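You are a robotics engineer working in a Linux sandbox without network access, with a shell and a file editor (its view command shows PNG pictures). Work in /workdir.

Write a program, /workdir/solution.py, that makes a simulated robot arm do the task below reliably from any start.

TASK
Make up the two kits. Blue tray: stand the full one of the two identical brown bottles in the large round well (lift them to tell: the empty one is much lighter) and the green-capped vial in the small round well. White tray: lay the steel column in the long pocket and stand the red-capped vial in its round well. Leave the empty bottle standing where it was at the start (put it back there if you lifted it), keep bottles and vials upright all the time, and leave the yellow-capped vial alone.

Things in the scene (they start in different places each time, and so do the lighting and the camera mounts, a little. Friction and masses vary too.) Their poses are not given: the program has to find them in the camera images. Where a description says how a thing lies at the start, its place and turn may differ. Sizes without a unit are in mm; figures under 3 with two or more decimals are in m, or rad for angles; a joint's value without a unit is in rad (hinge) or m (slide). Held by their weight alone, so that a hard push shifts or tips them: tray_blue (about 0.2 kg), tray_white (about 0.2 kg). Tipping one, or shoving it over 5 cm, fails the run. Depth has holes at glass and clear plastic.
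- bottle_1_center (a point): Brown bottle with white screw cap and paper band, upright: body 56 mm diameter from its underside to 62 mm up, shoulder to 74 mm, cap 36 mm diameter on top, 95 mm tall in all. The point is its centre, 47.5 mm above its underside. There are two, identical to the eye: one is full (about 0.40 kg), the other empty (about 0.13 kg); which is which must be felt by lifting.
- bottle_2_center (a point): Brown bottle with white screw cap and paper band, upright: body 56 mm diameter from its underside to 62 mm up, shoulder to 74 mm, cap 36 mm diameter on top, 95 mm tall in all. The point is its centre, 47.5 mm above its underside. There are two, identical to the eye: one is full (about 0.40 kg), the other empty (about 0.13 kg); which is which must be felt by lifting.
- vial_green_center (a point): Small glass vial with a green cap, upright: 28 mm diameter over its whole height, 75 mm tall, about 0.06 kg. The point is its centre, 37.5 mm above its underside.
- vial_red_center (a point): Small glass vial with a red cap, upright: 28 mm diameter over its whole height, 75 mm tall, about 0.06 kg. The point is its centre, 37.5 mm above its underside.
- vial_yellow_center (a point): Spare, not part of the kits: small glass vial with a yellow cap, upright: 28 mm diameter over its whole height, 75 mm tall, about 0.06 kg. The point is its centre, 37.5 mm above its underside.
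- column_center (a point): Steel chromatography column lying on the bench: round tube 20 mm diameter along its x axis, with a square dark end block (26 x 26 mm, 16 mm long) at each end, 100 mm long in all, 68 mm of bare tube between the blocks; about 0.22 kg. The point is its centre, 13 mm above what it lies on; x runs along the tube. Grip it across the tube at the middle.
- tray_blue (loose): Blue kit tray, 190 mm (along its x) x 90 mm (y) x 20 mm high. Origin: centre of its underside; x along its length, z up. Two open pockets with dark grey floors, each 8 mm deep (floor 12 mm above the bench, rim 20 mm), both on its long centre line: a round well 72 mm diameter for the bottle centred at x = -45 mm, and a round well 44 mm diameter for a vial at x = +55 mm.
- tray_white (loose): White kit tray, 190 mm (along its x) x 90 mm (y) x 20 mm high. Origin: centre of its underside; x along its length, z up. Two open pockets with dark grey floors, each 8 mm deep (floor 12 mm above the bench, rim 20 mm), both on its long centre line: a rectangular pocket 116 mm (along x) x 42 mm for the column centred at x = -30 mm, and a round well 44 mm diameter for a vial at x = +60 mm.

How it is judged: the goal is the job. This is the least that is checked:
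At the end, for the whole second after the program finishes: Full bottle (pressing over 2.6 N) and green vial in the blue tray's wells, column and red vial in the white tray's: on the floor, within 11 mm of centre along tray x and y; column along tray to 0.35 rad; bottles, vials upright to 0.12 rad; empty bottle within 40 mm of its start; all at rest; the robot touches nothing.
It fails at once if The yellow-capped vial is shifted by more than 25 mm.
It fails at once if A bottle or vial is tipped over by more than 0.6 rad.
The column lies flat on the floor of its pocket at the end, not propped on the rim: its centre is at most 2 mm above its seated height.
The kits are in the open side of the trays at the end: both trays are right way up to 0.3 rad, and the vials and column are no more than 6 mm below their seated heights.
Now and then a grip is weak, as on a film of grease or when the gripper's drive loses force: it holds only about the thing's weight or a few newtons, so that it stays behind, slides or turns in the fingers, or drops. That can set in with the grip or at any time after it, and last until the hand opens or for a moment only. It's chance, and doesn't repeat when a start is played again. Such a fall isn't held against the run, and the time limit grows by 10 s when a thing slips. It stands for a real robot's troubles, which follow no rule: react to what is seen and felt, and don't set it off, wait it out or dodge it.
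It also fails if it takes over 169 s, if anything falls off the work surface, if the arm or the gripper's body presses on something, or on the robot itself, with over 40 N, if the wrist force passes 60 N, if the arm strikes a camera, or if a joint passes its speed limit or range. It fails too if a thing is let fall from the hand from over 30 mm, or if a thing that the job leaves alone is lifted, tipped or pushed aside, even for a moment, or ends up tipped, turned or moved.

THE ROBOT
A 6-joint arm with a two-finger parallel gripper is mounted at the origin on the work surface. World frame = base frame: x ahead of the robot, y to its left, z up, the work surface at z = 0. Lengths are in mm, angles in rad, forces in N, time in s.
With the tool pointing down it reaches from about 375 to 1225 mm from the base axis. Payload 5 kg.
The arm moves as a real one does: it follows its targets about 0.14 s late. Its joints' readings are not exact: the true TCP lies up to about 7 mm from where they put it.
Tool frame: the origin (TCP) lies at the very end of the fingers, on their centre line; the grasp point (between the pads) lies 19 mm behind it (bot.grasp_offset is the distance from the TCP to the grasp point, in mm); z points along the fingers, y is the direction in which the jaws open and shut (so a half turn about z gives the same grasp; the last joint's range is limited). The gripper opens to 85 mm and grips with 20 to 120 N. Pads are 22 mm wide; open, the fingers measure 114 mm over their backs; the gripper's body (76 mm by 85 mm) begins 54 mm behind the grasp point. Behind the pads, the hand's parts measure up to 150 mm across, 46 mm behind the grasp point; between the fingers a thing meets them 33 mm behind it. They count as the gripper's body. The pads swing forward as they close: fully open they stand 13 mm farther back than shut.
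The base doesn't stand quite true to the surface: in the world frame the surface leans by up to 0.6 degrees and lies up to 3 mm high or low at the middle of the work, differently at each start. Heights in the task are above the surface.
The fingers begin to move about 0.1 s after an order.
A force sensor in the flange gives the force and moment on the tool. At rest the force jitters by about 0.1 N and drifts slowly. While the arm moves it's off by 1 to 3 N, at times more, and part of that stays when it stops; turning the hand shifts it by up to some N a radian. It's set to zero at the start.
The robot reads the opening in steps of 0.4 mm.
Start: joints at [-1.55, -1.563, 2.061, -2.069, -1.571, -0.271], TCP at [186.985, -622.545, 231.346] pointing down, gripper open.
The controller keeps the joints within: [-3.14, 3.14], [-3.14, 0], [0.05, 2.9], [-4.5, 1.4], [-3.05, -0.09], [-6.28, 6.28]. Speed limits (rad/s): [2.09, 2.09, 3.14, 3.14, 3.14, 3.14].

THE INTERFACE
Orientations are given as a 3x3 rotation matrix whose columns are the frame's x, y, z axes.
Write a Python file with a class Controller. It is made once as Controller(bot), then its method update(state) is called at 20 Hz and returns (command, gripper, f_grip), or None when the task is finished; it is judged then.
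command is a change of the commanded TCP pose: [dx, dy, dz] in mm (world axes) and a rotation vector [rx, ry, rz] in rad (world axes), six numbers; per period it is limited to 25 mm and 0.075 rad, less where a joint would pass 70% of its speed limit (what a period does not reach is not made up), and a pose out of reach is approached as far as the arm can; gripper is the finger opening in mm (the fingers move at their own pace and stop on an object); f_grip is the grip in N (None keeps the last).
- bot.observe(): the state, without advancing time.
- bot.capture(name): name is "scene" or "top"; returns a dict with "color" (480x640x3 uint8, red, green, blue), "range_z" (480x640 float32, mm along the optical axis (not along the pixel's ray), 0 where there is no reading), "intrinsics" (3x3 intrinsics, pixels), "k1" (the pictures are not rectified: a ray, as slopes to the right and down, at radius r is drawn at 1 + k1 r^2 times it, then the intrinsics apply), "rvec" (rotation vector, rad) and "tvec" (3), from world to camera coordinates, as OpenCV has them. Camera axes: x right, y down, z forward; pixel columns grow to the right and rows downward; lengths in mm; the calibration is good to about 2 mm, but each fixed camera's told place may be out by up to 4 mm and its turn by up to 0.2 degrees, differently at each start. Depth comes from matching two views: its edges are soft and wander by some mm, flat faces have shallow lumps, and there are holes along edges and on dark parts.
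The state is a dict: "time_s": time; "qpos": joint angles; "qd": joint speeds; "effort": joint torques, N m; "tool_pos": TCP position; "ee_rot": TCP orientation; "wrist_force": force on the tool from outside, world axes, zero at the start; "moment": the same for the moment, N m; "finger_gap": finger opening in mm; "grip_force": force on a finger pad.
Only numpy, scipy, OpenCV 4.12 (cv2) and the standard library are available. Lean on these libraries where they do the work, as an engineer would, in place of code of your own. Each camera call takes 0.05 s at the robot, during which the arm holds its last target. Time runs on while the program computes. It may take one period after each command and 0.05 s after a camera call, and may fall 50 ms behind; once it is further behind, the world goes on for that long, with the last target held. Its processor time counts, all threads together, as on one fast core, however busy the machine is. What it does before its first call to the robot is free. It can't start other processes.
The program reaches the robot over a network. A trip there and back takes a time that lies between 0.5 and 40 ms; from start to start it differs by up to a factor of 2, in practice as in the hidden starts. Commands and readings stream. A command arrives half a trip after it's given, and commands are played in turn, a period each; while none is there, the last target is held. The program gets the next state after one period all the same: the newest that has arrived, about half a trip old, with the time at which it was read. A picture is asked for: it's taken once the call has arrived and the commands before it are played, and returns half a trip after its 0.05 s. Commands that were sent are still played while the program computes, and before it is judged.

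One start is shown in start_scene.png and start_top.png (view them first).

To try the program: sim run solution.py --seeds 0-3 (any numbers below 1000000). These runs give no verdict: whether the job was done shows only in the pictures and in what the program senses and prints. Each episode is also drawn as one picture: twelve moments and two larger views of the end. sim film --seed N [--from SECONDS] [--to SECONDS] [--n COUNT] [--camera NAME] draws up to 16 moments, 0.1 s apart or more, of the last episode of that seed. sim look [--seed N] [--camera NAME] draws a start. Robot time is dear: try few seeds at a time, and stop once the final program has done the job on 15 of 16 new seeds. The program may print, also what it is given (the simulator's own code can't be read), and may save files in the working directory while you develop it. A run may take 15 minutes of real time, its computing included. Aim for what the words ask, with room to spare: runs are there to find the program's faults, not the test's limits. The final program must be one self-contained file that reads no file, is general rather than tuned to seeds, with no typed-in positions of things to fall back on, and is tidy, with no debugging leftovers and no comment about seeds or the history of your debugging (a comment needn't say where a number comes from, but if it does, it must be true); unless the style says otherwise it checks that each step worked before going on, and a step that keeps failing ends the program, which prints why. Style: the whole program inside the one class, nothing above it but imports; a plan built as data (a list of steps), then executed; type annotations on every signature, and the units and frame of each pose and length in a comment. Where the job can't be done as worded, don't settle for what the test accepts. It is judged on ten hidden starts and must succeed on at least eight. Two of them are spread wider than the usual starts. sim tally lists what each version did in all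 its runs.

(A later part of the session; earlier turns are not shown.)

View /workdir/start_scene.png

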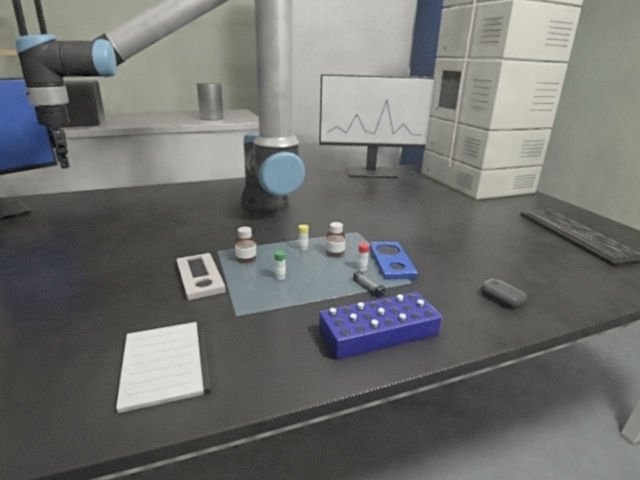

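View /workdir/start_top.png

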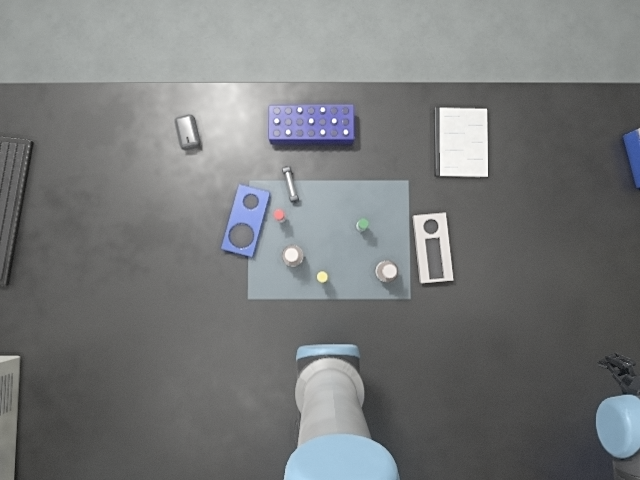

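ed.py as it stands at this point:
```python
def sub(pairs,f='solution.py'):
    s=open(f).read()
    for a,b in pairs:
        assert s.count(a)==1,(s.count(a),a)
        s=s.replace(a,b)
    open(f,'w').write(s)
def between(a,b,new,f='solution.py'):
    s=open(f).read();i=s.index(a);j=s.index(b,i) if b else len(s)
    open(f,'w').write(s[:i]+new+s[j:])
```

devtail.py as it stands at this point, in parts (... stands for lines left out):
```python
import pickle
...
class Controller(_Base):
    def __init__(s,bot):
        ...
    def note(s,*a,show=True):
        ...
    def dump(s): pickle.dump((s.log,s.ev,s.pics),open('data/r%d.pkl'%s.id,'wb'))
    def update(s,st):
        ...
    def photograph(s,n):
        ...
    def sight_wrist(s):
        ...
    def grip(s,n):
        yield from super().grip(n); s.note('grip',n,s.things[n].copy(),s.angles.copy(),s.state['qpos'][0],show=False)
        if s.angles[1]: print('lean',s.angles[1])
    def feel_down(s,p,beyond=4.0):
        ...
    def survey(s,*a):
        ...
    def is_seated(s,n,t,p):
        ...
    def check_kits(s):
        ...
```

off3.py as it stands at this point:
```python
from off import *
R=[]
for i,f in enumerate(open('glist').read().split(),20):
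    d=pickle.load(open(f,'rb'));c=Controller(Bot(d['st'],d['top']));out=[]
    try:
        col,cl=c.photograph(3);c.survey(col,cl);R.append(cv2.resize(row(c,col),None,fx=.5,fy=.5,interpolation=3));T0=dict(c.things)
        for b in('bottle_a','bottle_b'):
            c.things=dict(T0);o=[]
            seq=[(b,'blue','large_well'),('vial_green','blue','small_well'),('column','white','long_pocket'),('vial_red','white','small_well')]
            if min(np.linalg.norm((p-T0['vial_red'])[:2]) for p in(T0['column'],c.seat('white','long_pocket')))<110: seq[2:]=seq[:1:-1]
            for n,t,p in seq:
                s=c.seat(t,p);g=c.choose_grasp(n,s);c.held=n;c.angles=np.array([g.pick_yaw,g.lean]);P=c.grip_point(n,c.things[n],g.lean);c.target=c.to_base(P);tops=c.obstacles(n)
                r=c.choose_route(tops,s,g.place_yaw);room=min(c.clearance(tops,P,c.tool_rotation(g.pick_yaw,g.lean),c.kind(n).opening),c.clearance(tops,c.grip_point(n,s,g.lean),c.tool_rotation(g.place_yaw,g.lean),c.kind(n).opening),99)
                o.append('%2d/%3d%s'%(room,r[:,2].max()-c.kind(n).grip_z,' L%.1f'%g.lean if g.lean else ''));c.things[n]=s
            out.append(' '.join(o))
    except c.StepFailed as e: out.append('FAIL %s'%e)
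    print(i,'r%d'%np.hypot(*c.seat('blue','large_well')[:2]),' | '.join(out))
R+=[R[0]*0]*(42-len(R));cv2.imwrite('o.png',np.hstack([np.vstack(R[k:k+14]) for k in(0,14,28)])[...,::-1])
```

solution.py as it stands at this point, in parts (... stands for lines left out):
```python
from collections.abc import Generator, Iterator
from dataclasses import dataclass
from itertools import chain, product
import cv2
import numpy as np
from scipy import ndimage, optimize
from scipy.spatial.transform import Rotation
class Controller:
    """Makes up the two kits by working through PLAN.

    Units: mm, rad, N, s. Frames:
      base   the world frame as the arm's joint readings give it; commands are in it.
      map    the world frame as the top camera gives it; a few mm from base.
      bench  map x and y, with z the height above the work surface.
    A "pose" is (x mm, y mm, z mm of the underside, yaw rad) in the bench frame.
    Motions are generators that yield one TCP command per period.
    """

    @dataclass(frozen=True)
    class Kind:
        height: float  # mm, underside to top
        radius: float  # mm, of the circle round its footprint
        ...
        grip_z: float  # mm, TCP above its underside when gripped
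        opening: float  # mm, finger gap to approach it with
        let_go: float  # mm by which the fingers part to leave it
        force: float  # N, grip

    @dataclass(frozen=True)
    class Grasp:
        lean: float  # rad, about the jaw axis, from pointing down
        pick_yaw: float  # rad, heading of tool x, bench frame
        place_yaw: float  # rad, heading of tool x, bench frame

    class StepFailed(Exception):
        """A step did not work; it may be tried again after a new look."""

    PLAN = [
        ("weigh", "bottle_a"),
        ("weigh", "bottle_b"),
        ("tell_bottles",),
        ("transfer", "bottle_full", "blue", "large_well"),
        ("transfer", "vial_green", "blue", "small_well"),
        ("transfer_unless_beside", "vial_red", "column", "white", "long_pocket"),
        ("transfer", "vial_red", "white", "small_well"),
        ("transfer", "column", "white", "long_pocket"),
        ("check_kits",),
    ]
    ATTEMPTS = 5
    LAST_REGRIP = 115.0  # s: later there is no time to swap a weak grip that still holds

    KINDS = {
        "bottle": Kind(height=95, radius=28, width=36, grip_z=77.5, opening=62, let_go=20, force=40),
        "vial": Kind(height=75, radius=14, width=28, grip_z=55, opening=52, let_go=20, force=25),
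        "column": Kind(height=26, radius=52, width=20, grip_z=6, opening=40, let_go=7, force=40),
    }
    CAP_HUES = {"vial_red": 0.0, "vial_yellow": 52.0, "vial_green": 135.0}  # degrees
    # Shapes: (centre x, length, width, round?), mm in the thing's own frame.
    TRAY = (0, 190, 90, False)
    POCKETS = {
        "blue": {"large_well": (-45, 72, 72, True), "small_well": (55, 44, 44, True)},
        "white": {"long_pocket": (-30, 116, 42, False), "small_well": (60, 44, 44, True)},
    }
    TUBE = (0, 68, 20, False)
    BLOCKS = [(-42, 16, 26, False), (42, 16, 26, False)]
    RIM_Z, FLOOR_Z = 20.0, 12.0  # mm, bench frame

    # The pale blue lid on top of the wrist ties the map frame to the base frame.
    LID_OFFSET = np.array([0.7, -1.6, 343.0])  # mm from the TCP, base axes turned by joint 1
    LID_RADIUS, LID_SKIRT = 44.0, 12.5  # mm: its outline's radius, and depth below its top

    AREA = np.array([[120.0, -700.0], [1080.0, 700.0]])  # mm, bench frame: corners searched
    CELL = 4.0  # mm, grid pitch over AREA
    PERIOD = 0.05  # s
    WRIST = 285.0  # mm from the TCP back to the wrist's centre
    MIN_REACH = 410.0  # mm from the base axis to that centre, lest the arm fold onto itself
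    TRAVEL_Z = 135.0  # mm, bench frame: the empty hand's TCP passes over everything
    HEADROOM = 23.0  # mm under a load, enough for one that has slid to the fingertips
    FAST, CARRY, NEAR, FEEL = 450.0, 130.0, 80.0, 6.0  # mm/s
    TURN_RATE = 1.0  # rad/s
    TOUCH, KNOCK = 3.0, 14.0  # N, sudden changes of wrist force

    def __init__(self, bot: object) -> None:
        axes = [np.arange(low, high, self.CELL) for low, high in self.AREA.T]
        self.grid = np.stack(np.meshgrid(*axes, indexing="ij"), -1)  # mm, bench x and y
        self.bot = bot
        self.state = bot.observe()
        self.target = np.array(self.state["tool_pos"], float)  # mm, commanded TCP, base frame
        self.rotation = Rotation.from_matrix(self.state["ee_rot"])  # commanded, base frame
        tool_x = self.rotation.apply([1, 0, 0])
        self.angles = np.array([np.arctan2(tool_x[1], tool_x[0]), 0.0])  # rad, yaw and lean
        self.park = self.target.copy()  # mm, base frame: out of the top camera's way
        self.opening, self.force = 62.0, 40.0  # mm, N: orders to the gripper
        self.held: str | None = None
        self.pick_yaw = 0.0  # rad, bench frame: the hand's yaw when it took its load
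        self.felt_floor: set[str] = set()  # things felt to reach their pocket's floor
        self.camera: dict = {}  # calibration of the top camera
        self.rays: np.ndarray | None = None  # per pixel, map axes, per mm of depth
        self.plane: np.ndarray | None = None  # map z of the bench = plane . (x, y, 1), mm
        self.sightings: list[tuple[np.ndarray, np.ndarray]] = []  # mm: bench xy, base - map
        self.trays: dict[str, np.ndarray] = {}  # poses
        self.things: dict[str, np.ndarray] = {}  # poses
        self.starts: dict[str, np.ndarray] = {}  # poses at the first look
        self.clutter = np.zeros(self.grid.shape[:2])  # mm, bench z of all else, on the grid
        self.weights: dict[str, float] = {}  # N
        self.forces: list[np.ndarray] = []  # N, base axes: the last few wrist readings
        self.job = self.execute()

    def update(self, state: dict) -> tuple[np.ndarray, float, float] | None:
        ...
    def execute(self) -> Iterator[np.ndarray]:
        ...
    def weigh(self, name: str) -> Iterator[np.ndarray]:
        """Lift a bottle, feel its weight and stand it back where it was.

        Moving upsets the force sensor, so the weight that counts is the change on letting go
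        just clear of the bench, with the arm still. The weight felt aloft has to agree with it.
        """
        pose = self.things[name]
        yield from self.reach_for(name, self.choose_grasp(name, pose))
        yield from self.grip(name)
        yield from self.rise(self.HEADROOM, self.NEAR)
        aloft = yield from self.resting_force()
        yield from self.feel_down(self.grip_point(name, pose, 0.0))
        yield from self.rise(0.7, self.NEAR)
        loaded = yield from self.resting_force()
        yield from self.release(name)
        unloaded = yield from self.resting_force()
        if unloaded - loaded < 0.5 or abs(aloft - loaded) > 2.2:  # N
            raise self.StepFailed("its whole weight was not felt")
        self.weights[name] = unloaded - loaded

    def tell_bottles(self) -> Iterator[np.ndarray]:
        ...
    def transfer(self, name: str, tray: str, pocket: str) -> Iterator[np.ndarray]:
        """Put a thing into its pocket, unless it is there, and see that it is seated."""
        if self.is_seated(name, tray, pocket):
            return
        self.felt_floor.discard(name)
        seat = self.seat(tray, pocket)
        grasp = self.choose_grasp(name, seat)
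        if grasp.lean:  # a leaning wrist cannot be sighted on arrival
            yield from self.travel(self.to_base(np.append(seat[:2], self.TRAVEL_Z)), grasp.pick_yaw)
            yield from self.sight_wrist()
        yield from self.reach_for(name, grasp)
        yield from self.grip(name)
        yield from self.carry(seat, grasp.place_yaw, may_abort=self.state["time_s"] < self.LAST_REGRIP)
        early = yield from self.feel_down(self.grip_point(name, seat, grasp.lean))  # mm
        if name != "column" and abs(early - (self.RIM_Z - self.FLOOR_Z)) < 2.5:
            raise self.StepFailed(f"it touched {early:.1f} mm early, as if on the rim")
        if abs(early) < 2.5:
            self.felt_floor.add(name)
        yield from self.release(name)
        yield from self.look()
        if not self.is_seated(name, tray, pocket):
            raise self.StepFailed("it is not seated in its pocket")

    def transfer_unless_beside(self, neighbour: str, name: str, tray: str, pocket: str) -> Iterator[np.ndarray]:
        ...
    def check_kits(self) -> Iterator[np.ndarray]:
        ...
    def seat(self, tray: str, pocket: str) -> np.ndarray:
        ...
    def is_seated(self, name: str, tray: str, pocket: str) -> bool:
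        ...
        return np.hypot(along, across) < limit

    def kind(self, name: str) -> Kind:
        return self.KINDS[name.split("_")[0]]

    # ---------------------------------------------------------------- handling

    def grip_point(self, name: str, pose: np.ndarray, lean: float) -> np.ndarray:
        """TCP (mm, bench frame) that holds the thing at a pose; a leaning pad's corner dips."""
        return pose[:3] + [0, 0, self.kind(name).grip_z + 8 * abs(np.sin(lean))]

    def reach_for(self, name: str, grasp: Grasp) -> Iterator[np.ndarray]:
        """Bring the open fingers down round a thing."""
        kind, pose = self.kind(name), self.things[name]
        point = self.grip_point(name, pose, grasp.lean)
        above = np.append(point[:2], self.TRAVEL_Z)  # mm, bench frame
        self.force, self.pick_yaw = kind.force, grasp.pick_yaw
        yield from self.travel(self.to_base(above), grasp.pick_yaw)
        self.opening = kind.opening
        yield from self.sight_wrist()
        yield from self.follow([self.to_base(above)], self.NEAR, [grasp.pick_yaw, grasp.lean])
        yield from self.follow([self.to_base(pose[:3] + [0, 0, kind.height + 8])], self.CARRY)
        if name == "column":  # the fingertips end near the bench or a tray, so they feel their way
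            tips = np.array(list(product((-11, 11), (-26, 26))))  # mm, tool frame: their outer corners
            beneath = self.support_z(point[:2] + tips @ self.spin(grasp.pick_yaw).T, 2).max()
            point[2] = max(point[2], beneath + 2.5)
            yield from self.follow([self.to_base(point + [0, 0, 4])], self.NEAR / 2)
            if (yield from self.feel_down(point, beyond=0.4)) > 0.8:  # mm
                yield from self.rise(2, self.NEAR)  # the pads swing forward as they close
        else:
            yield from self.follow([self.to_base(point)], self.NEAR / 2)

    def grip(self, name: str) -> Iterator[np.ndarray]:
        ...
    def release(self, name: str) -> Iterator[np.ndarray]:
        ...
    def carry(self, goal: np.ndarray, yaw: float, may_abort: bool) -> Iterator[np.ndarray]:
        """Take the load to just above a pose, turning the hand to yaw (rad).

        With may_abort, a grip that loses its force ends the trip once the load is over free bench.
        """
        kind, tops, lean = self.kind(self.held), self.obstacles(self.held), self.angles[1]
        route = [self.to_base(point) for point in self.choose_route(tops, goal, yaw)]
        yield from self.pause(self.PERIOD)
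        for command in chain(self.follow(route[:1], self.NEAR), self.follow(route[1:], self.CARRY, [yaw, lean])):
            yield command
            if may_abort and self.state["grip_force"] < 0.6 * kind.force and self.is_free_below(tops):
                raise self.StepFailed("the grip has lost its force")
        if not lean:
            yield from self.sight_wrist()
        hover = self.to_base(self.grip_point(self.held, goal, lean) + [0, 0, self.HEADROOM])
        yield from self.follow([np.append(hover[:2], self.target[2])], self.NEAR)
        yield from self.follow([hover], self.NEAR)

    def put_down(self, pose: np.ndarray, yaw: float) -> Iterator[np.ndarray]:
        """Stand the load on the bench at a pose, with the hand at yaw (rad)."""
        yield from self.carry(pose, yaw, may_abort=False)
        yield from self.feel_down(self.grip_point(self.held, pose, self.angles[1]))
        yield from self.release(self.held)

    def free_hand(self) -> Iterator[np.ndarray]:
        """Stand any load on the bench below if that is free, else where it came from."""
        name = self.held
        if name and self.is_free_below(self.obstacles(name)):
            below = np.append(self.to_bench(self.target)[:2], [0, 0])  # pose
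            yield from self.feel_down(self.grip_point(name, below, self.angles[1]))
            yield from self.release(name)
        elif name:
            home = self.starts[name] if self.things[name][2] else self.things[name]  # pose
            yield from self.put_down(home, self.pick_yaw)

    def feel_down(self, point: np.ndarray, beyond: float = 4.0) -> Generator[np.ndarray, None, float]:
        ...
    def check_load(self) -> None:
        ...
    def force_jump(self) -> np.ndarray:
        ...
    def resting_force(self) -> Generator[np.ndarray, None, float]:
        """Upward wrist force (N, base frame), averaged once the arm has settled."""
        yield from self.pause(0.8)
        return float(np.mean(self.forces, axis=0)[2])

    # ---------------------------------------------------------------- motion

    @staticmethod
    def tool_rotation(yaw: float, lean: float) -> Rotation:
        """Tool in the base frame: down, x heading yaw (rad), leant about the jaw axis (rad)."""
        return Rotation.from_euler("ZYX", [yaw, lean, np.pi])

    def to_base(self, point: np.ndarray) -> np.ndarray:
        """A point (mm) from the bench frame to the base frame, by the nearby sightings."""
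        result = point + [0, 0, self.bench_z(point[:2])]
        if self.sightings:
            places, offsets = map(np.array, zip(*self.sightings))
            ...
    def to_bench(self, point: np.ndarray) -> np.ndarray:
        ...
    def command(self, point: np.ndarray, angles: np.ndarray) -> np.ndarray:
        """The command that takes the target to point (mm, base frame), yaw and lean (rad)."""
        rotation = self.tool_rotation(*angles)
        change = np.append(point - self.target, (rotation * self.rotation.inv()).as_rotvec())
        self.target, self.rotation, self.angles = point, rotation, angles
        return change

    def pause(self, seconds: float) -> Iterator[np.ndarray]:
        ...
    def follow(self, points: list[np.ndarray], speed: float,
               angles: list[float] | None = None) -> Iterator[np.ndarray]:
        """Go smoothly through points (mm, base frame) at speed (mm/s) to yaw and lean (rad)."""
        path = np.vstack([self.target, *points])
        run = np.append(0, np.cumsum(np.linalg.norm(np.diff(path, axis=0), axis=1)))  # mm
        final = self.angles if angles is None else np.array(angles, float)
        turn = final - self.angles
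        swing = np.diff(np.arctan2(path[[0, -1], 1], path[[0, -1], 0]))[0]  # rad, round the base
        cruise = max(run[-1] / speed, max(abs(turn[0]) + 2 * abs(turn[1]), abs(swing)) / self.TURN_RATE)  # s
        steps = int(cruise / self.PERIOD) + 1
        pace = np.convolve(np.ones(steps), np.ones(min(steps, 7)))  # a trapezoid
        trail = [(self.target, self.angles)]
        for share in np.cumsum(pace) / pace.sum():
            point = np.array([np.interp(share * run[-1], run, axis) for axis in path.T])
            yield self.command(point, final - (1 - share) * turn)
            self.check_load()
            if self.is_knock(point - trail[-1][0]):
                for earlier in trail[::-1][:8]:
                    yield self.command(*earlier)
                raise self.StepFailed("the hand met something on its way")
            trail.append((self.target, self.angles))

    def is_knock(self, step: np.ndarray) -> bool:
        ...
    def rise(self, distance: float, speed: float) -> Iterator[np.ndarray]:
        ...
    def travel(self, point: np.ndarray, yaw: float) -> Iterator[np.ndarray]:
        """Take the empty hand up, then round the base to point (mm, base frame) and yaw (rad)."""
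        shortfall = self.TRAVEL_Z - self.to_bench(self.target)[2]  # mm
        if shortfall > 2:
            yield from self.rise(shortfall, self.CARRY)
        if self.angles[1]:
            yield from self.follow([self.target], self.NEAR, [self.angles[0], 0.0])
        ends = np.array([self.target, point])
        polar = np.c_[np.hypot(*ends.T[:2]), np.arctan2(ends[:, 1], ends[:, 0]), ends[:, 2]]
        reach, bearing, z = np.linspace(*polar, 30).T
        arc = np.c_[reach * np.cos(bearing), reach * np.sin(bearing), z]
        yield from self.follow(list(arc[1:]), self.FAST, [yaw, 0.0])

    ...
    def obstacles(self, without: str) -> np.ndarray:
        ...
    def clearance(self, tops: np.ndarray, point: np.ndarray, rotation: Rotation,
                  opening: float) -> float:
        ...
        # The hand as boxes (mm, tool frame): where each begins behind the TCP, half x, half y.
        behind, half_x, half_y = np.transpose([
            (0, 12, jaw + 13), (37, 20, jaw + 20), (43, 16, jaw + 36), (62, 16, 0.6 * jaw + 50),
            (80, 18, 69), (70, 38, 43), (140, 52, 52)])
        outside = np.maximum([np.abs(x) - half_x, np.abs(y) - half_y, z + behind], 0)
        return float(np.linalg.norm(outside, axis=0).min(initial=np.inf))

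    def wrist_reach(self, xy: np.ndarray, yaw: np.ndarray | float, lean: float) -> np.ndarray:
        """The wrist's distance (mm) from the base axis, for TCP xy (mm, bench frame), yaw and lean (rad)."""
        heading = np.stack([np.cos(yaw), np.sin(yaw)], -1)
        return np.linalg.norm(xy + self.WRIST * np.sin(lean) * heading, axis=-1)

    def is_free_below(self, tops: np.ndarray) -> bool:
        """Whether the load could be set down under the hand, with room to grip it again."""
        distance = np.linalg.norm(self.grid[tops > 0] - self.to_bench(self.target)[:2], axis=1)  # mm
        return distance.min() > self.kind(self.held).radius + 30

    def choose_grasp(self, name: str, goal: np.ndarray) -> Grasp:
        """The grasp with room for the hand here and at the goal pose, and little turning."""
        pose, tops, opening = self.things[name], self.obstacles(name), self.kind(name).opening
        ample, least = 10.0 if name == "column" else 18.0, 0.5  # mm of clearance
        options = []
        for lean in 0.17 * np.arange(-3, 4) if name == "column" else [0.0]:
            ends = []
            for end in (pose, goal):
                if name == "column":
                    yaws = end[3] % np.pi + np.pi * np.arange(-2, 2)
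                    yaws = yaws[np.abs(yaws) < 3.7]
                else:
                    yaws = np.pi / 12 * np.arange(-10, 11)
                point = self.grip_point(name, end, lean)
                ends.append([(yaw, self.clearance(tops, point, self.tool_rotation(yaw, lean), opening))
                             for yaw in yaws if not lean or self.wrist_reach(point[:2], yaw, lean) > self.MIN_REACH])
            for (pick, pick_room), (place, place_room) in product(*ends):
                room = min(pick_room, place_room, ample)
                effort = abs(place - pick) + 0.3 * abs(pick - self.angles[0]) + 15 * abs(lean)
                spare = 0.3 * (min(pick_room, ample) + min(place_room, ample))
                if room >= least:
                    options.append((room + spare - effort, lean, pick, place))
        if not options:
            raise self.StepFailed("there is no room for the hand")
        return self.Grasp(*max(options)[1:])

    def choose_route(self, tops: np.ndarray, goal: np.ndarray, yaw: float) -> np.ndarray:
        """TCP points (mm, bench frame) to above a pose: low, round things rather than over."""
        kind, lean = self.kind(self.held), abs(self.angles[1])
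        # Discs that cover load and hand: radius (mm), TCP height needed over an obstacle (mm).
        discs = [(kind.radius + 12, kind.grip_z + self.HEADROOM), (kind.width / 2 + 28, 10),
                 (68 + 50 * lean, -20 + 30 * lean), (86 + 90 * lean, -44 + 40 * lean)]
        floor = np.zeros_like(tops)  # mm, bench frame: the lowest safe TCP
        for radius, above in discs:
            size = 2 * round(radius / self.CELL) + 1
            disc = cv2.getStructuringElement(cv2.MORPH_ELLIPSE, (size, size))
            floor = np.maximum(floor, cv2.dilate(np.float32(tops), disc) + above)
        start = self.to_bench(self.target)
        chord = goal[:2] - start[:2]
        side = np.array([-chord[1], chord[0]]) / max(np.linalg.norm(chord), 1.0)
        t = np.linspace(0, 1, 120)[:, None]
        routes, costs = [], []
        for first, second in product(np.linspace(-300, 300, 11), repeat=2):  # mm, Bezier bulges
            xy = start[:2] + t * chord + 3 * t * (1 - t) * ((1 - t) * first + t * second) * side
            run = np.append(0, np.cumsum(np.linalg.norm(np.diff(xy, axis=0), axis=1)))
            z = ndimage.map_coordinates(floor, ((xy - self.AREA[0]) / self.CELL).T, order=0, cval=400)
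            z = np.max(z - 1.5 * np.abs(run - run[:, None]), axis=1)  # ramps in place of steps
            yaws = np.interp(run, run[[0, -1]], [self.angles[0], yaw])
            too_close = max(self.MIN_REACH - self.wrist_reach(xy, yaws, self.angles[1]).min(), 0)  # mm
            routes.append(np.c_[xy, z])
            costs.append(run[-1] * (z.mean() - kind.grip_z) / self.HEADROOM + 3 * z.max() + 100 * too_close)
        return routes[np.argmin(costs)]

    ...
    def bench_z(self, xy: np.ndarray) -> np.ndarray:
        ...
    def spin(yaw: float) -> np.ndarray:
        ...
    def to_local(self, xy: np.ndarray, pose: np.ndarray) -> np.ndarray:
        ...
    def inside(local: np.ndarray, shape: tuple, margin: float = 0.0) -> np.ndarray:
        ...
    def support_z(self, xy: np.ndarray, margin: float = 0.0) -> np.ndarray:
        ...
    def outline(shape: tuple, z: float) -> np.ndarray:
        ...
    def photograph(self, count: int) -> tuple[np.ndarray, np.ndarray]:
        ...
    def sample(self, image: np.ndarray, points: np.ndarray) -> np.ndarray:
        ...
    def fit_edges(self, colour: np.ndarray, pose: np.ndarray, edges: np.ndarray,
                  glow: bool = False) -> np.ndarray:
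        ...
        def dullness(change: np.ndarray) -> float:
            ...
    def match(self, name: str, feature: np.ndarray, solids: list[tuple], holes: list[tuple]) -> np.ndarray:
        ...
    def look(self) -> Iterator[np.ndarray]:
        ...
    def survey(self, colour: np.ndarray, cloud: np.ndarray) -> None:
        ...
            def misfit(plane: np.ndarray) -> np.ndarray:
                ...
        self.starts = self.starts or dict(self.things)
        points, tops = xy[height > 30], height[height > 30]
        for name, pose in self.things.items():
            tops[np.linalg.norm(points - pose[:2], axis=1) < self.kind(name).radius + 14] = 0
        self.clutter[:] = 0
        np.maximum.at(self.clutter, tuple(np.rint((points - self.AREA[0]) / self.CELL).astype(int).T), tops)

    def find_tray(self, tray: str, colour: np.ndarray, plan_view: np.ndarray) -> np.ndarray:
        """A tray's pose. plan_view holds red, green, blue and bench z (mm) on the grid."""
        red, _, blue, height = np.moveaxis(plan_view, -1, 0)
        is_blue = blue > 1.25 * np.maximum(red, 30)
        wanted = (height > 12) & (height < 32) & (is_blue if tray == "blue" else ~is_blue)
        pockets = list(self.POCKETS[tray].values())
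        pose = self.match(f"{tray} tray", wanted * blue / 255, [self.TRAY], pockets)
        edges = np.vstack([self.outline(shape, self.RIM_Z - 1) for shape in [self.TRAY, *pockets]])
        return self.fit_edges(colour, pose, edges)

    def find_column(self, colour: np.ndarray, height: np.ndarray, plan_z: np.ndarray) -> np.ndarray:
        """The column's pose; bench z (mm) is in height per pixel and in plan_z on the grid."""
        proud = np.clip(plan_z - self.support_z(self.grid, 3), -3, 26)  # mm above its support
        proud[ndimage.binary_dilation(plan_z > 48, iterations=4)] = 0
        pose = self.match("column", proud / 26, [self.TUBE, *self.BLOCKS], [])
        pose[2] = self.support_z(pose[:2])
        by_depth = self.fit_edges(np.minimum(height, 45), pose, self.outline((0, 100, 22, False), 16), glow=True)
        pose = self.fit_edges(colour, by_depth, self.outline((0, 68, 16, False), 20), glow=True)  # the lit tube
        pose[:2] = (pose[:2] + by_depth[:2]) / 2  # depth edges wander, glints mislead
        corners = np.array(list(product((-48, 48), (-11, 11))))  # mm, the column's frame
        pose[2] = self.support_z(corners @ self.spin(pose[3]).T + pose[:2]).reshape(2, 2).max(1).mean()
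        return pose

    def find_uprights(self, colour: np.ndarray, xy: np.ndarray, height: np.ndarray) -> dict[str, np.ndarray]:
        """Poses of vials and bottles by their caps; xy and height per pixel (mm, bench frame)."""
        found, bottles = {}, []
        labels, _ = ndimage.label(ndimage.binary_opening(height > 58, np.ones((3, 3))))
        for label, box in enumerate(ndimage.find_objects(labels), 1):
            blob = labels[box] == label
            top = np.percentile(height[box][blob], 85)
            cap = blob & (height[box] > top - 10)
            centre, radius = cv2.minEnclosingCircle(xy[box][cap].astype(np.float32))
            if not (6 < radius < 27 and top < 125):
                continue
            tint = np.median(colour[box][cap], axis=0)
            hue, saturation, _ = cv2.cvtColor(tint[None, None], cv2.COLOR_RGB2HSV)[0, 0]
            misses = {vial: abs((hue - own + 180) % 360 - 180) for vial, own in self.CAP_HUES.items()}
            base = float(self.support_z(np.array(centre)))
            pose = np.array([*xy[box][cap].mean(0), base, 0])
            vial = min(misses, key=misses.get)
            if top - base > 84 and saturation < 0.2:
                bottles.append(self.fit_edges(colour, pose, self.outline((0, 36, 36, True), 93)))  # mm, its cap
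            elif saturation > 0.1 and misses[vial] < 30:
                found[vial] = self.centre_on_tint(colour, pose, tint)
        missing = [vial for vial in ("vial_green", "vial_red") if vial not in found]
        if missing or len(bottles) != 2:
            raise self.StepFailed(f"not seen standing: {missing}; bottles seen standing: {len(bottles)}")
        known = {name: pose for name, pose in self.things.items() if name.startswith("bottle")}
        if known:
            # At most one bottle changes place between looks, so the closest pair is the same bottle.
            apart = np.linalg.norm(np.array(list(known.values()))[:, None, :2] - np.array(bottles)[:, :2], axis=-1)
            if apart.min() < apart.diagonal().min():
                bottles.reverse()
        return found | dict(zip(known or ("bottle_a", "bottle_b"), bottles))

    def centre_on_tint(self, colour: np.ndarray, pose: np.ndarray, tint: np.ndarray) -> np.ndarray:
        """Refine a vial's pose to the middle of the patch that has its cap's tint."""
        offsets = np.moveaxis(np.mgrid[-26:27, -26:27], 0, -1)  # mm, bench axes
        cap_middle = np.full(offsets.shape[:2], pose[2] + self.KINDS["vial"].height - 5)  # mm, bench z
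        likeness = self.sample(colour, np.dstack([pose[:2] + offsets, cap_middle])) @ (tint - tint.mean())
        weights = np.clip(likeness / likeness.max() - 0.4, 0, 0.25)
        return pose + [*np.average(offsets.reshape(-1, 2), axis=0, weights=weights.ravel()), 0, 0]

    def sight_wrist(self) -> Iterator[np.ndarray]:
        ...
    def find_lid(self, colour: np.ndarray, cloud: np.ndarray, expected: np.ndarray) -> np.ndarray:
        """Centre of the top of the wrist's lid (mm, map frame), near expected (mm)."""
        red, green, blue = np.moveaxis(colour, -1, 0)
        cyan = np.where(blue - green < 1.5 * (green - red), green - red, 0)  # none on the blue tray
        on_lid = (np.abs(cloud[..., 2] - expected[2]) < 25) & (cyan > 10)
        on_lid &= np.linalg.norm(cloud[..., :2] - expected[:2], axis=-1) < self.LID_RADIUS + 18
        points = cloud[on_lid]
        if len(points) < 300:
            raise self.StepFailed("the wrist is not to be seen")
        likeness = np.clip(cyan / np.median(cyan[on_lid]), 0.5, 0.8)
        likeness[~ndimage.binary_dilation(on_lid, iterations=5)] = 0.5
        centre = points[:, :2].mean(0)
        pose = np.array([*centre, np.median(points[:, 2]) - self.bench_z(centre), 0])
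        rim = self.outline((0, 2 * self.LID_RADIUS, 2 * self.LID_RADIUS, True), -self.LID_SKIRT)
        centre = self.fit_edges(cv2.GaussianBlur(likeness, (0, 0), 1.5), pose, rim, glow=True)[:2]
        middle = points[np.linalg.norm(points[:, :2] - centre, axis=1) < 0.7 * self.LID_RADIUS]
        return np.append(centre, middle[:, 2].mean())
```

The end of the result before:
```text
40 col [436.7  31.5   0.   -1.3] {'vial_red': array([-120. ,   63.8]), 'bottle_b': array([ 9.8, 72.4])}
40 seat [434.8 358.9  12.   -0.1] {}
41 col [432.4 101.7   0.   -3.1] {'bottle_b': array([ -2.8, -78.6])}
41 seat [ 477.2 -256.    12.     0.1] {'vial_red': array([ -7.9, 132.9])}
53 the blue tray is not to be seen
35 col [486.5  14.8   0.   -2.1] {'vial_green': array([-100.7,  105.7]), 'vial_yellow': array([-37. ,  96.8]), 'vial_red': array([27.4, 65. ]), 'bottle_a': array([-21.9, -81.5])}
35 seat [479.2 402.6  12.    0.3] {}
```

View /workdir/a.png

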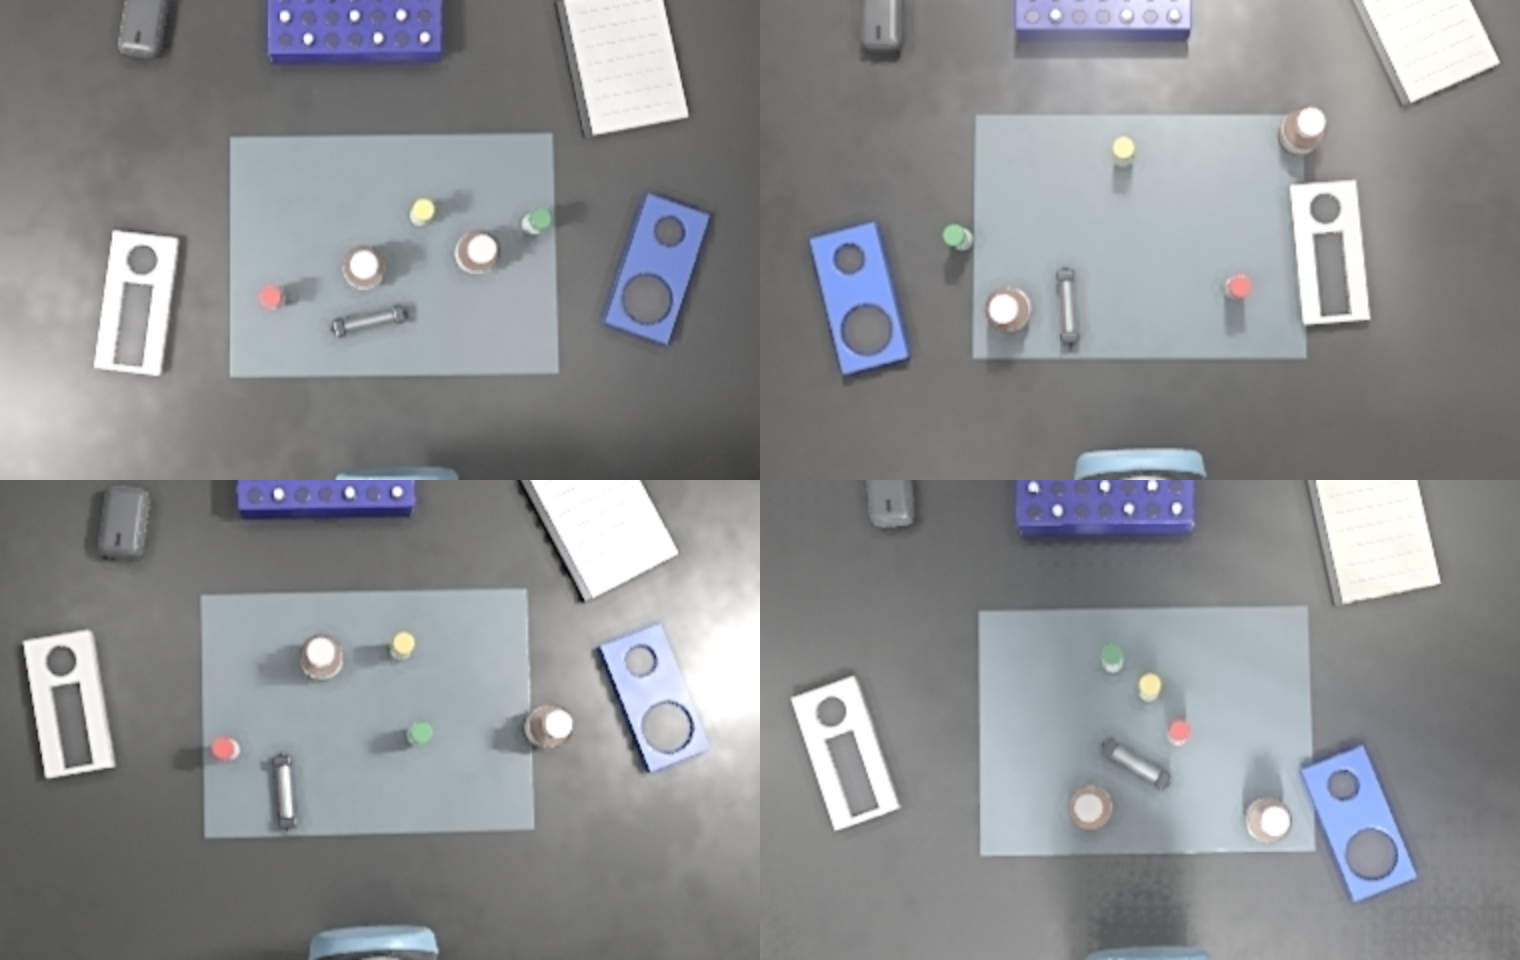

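```bash
cd /workdir; python3 - <<'E'
from ed import *
between("    def wrist_reach(","    def is_free_below(",'''    def wrist_reach(self, xy: np.ndarray, yaw: np.ndarray | float, tilt: tuple) -> np.ndarray:
        """The wrist's distance (mm) from the base axis, for TCP xy (mm, bench frame), yaw and tilt."""
        ahead, aside, _ = self.tool_rotation(0.0, *tilt).apply([0, 0, -self.WRIST])  # mm
        return np.abs(xy @ [1, 1j] + complex(ahead, aside) * np.exp(1j * yaw))

''')
between("    def choose_grasp(","    def choose_route(",'''    def roomy_yaws(self, name: str, pose: np.ndarray, tilt: tuple, tops: np.ndarray) -> list[tuple[float, float]]:
        """Each yaw (rad, bench frame) at which the hand fits on a thing at a pose, and its clearance (mm)."""
        if name == "column":
            yaws = [yaw for yaw in pose[3] % np.pi + np.pi * np.arange(-2, 2) if abs(yaw) < 3.7]
        else:
            yaws = np.pi / 12 * np.arange(-10, 11)
        point, opening = self.grip_point(name, pose, tilt), self.kind(name).opening
        rooms = [(yaw, self.clearance(tops, point, self.tool_rotation(yaw, *tilt), opening))
                 for yaw in yaws if not any(tilt) or self.wrist_reach(point[:2], yaw, tilt) > self.MIN_REACH]
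        return [(yaw, room) for yaw, room in rooms if room > 0]

    def choose_grasp(self, name: str, goal: np.ndarray) -> Grasp:
        """The grasp with room for the hand here and at the goal pose, and little turn or tilt."""
        tops = self.obstacles(name)
        if name == "column":  # its yaw is given, so only a tilt can get the hand past a neighbour
            ample, tilts = 10.0, product(0.17 * np.arange(-3, 4), 0.1 * np.arange(-3, 4))  # mm, rad
        else:
            ample, tilts = 18.0, [self.NO_TILT]
        best, grasp = -np.inf, None
        for strain, tilt in sorted((12 * abs(lean) + 20 * abs(roll), (lean, roll)) for lean, roll in tilts):
            if 1.6 * ample - strain < best:
                break
            ends = [self.roomy_yaws(name, pose, tilt, tops) for pose in (self.things[name], goal)]
            for (pick, pick_room), (place, place_room) in product(*ends):
                rooms = np.minimum([pick_room, place_room], ample)
                turning = 0.5 * abs(place - pick) + 0.2 * abs(pick - self.angles[0])
                merit = rooms.min() + 0.3 * rooms.sum() - strain - turning
                if merit > best:
                    best, grasp = merit, self.Grasp(tilt, pick, place)
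        if grasp is None:
            raise self.StepFailed("there is no room for the hand")
        return grasp

''')
between("    def find_tray(","    def find_column(",'''    def find_tray(self, tray: str, colour: np.ndarray, plan_view: np.ndarray) -> np.ndarray:
        """A tray's pose. plan_view holds red, green, blue and bench z (mm) on the grid."""
        red, _, blue, height = np.moveaxis(np.nan_to_num(plan_view), -1, 0)
        blueness = np.clip((blue - red - 10) / 15, 0, 1)  # glare leaves little of it
        at_rim = np.interp(height - self.RIM_Z, [-8, -3, 6, 12], [0, 1, 1, 0])
        feature = at_rim * np.minimum(blue / 180, 1) * (blueness if tray == "blue" else 1 - blueness)
        pockets = list(self.POCKETS[tray].values())
        pose = self.match(f"{tray} tray", feature, [self.TRAY], pockets)
        edges = np.vstack([self.outline(shape, self.RIM_Z - 1) for shape in [self.TRAY, *pockets]])
        return self.fit_edges(colour, pose, edges)

''')
between("    def find_uprights(","    def centre_on_tint(",'''    def find_caps(self, colour: np.ndarray, xy: np.ndarray,
                  height: np.ndarray) -> Iterator[tuple[np.ndarray, float, np.ndarray]]:
        """Rough pose, height (mm) and cap colour of each slim, tall thing.

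        xy and height are per pixel (mm, bench frame).
        """
        labels, _ = ndimage.label(ndimage.binary_opening(height > 58, np.ones((3, 3))))
        for label, box in enumerate(ndimage.find_objects(labels), 1):
            blob = labels[box] == label
            top = np.percentile(height[box][blob], 85)
            cap = blob & (height[box] > top - 10)
            centre, radius = cv2.minEnclosingCircle(np.float32(xy[box][cap]))
            if 5 < radius < 27 and top < 125:
                base = float(self.support_z(np.array(centre)))
                yield np.array([*xy[box][cap].mean(0), base, 0]), top - base, colour[box][cap].mean(0)

    def find_uprights(self, colour: np.ndarray, xy: np.ndarray, height: np.ndarray) -> dict[str, np.ndarray]:
        """Poses of vials and bottles by their caps; xy and height per pixel (mm, bench frame)."""
        vials, bottles = {}, []
        most_vivid = dict.fromkeys(self.CAP_HUES, 0.04)  # saturation
        for pose, tallness, tint in self.find_caps(colour, xy, height):
            hue, saturation, _ = cv2.cvtColor(tint[None, None], cv2.COLOR_RGB2HSV)[0, 0]
            if tallness > 84 and saturation < 0.2:
                bottles.append(self.fit_edges(colour, pose, self.outline((0, 36, 36, True), 93)))  # mm, its cap
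                continue
            for vial, (low, high) in self.CAP_HUES.items():
                if (hue - low) % 360 < high - low and saturation > most_vivid[vial]:
                    vials[vial], most_vivid[vial] = self.centre_on_tint(colour, pose, tint), saturation
        if not {"vial_green", "vial_red"} <= set(vials) or len(bottles) != 2:
            raise self.StepFailed(f"seen standing are {len(bottles)} bottles and {sorted(vials)}")
        known = {name: pose for name, pose in self.things.items() if name.startswith("bottle")}
        if known:
            # At most one bottle changes place between looks, so the closest pair is the same bottle.
            apart = np.linalg.norm(np.array(list(known.values()))[:, None, :2] - np.array(bottles)[:, :2], axis=-1)
            if apart.min() < apart.diagonal().min():
                bottles.reverse()
        return vials | dict(zip(known or ("bottle_a", "bottle_b"), bottles))

''')
sub([
('{"vial_red": 0.0, "vial_yellow": 52.0, "vial_green": 135.0}  # degrees','{"vial_red": (-30, 22), "vial_yellow": (22, 80), "vial_green": (90, 175)}  # degrees, from and to'),
("        lean: float  # rad, about the jaw axis, from pointing down\n","        tilt: tuple\n"),
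("""    Motions are generators""","""    A "tilt" is (lean about the jaw axis, roll about tool x), in rad from pointing down.
    Motions are generators"""),
("    PERIOD = 0.05  # s\n","    PERIOD = 0.05  # s\n    NO_TILT = (0.0, 0.0)\n"),
("MIN_REACH = 410.0","MIN_REACH = 385.0"),("opening=40, let_go","opening=36, let_go"),("(-26, 26))))  # mm, tool","(-24, 24))))  # mm, tool"),
("tool_x[0]), 0.0])  # rad, yaw and lean","tool_x[0]), *self.NO_TILT])  # rad, yaw and tilt"),
("self.grip_point(name, pose, 0.0)","self.grip_point(name, pose, self.NO_TILT)"),
("if grasp.lean:  # a leaning wrist","if any(grasp.tilt):  # a tilted wrist"),
("seat, grasp.lean)","seat, grasp.tilt)"),("pose, grasp.lean)","pose, grasp.tilt)"),("[grasp.pick_yaw, grasp.lean]","[grasp.pick_yaw, *grasp.tilt]"),
("""pose: np.ndarray, lean: float) -> np.ndarray:
        \"\"\"TCP (mm, bench frame) that holds the thing at a pose; a leaning pad's corner dips.\"\"\"
        return pose[:3] + [0, 0, self.kind(name).grip_z + 8 * abs(np.sin(lean))]""","""pose: np.ndarray, tilt: tuple) -> np.ndarray:
        \"\"\"TCP (mm, bench frame) that holds the thing at a pose; higher if a tilt dips a pad's corner.\"\"\"
        return pose[:3] + [0, 0, self.kind(name).grip_z + np.abs(np.sin(tilt)) @ [9, 11]]"""),
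("kind, tops, lean = self.kind(self.held), self.obstacles(self.held), self.angles[1]","kind, tops, tilt = self.kind(self.held), self.obstacles(self.held), self.tilt()"),
("[yaw, lean])):","[yaw, *tilt])):"),("        if not lean:\n","        if not any(tilt):\n"),("goal, lean) +","goal, tilt) +"),
("pose, self.angles[1]))","pose, self.tilt()))"),("below, self.angles[1]))","below, self.tilt()))"),
("""    def tool_rotation(yaw: float, lean: float) -> Rotation:
        \"\"\"Tool in the base frame: down, x heading yaw (rad), leant about the jaw axis (rad).\"\"\"
        return Rotation.from_euler("ZYX", [yaw, lean, np.pi])
""","""    def tool_rotation(yaw: float, lean: float, roll: float) -> Rotation:
        \"\"\"Tool in the base frame: pointing down with its x heading yaw (rad), then tilted (rad).\"\"\"
        return Rotation.from_euler("ZYX", [yaw, lean, np.pi + roll])

    def tilt(self) -> tuple:
        return tuple(self.angles[1:])
"""),
("base frame), yaw and lean (rad)","base frame), yaw and tilt (rad)"),("to yaw and lean (rad)","to yaw and tilt (rad)"),
("abs(turn[0]) + 2 * abs(turn[1])","np.abs(turn) @ [1, 2, 2]"),
("        if self.angles[1]:\n","        if any(self.tilt()):\n"),("[self.angles[0], 0.0]","[self.angles[0], *self.NO_TILT]"),("[yaw, 0.0]","[yaw, *self.NO_TILT]"),
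("kind, lean = self.kind(self.held), abs(self.angles[1])","kind, slant = self.kind(self.held), np.hypot(*self.tilt())"),
("(68 + 50 * lean, -20 + 30 * lean), (86 + 90 * lean, -44 + 40 * lean)","(68 + 50 * slant, -20 + 30 * slant), (86 + 90 * slant, -44 + 40 * slant)"),
("yaws, self.angles[1])","yaws, self.tilt())"),
("& (cyan > 10)\n","& ((cyan > 10) | (blue > 245))\n"),
("""        likeness = np.clip(cyan / np.median(cyan[on_lid]), 0.5, 0.8)
        likeness[~ndimage.binary_dilation(on_lid, iterations=5)] = 0.5
        centre = points[:, :2].mean(0)
        pose = np.array([*centre, np.median(points[:, 2]) - self.bench_z(centre), 0])
        rim = self.outline((0, 2 * self.LID_RADIUS, 2 * self.LID_RADIUS, True), -self.LID_SKIRT)
        centre = self.fit_edges(cv2.GaussianBlur(likeness, (0, 0), 1.5), pose, rim, glow=True)[:2]
""","""        centre, tint = points[:, :2].mean(0), np.median(cyan[on_lid])
        if tint > 15:  # unless glare has washed it out, colour gives a truer outline than depth
            likeness = np.clip(cyan / tint, 0.5, 0.8)
            likeness[~ndimage.binary_dilation(on_lid, iterations=5)] = 0.5
            pose = np.array([*centre, np.median(points[:, 2]) - self.bench_z(centre), 0])
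            rim = self.outline((0, 2 * self.LID_RADIUS, 2 * self.LID_RADIUS, True), -self.LID_SKIRT)
            centre = self.fit_edges(cv2.GaussianBlur(likeness, (0, 0), 1.5), pose, rim, glow=True)[:2]
"""),
])
sub([("if s.angles[1]: print('lean',s.angles[1])","if any(s.tilt()): print('tilt %.2f %.2f'%s.tilt())")],'devtail.py')
s=open('off3.py').read().replace("[g.pick_yaw,g.lean]","[g.pick_yaw,*g.tilt]").replace("_yaw,g.lean)","_yaw,*g.tilt)").replace("' L%.1f'%g.lean if g.lean","' L%.2f,%.1f'%g.tilt if any(g.tilt)").replace("g.lean","g.tilt");open('off3.py','w').write(s)
E
time python3 off3.py
```

View /workdir/o.png

```text
20 r577 59/ 43 18/ 43 53/ 43 29/ 43 | 99/ 43 18/ 43 99/ 43 29/ 43
21 r539 78/ 43 25/ 43 22/ 43 31/ 43 | 52/ 43 34/ 43 22/ 43 37/ 43
22 r564 45/ 98 18/ 43 60/ 43 29/ 43 | 31/ 43 36/ 43 83/ 43 29/ 43
23 r546 85/ 43 24/ 43 40/ 43 29/ 43 | 99/ 43 24/ 43 40/ 43 29/ 43
24 r632 40/ 43 18/ 43 38/ 97 29/ 43 | 99/ 43 18/ 43 38/ 43 29/ 43
25 r543 74/ 49 19/ 43 56/ 43 19/ 43 | 99/ 43 36/ 43 56/ 43 19/ 43
26 r560 92/ 43 17/ 43 10/ 98 L0.00,-0.2 37/ 43 | 43/ 43 30/ 43 10/ 98 L0.00,-0.2 37/ 43
27 r526 45/ 43 18/ 43 52/ 43 29/ 43 | 99/ 43 19/ 49 52/ 43 29/ 43
28 r605 90/ 43 28/ 43 70/ 43 38/ 43 | 99/ 43 39/ 43 70/ 43 38/ 43
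29 r505 85/ 43 20/ 43 99/ 43 33/ 43 | 93/ 43 48/ 43 53/ 43 33/ 43
30 r563 97/ 43 19/ 43 99/ 43 39/ 43 | 79/ 43 47/ 43 60/ 48 39/ 43
31 r559 78/ 43 19/ 43 57/ 43 37/ 43 | 55/ 43 54/ 43 11/ 52 L0.00,0.1 37/ 43
32 r530 36/ 43 19/ 43 46/ 43 35/110 | 99/ 98 30/ 43 39/ 43 35/ 43
33 r674 99/ 43 20/ 43 52/ 43 35/ 43 | 99/ 43 51/ 43 33/ 43 35/ 43
34 r503 38/ 43 19/ 43 52/ 43 30/ 43 | 99/ 43 27/ 43 52/ 43 30/ 43
35 r468 58/ 49 18/ 43 19/ 43 24/ 43 | 99/ 43 32/ 43 31/ 43  8/118 L0.00,-0.2
36 r546 63/ 43 18/ 43 40/ 43 29/ 43 | 99/ 43 34/ 43 40/ 43 29/ 43
37 r466 95/ 43 18/ 43 21/ 43 29/ 43 | 68/ 43 19/ 43 21/ 43 29/ 43
38 r525 71/ 49 19/ 43 77/ 43 27/ 43 | 99/ 43 37/ 43 77/ 43 27/ 43
39 r525 51/ 43 19/ 43 29/ 43 36/ 43 | 99/ 43 36/ 43 41/ 43 36/ 43
40 r580 38/ 43 26/ 43  5/118 L-0.51,0.1 29/ 43 | 54/ 49 26/ 43 69/ 43 29/ 43
41 r548 99/ 43 19/ 43 12/118 L0.00,0.3 39/ 43 | 56/ 43 49/ 43 53/ 43 39/ 43
42 r532 39/ 43 18/ 43 73/ 43 37/ 43 | 99/ 43 52/ 43 57/ 43 37/ 43
43 r555 99/ 43 18/ 43 56/ 43 31/ 43 | 83/ 43 49/ 43 56/ 43 31/ 43
44 r582 53/ 43 18/ 43 76/ 43 34/ 43 | 67/ 43 37/ 43 76/ 43 34/ 43
45 r613 99/ 43 18/ 43 49/ 43 29/ 43 | 45/ 49 18/ 43 93/ 43 29/ 43
46 r619 54/ 43 18/ 43 40/ 43 29/ 43 | 74/ 43 30/ 43 25/ 43 29/ 43
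47 r589 99/ 49 26/ 43 23/ 43 36/ 43 | 77/ 43 50/ 43 91/ 43 36/ 43
48 r509 99/ 43 18/ 43 26/ 45 36/ 43 | 63/ 43 45/ 43 99/ 43 36/ 43
49 r568 74/ 43 18/ 43 15/ 43 34/ 43 | 48/ 49 35/ 43 84/ 43 34/ 43
50 r610 64/ 43 18/ 43 49/ 43 29/ 43 | 99/ 43 19/ 43 49/ 43 29/ 43
51 r501 39/ 49 22/ 43 99/ 43 27/ 43 | 75/ 49 26/ 43 43/ 98 27/ 43
52 r573 99/ 43 29/ 43 11/ 98 L0.00,-0.1 29/ 43 | 53/ 49 20/ 43 11/ 98 L0.00,-0.1 29/ 43
53 r653 81/ 43 19/ 43 48/ 43 36/ 43 | 99/ 43 47/ 43 36/ 43 36/ 43
54 r595 69/ 43 18/ 43 42/ 43 37/ 43 | 90/ 43 39/ 43 37/ 98 35/ 50
55 r459 31/ 43 22/ 43 25/ 43 21/ 43 | 34/ 43 45/ 43 25/ 43 21/ 43
56 r584 99/ 43 19/ 43 45/ 43 29/ 43 | 99/ 43 20/ 43 45/ 43 29/ 43
57 r610 99/ 43 19/ 43 37/ 43 29/ 43 | 90/ 43 19/ 43 37/ 43 29/ 43
58 r469 56/ 49 21/ 43 20/ 43 38/ 43 | 77/ 43 52/ 43 38/ 43 38/ 43
59 r521 63/ 43 18/ 43 27/ 43 29/ 43 | 99/ 49 45/ 43 27/ 43 29/ 43

real	1m22.060s
user	1m35.392s
sys	0m0.478s
```

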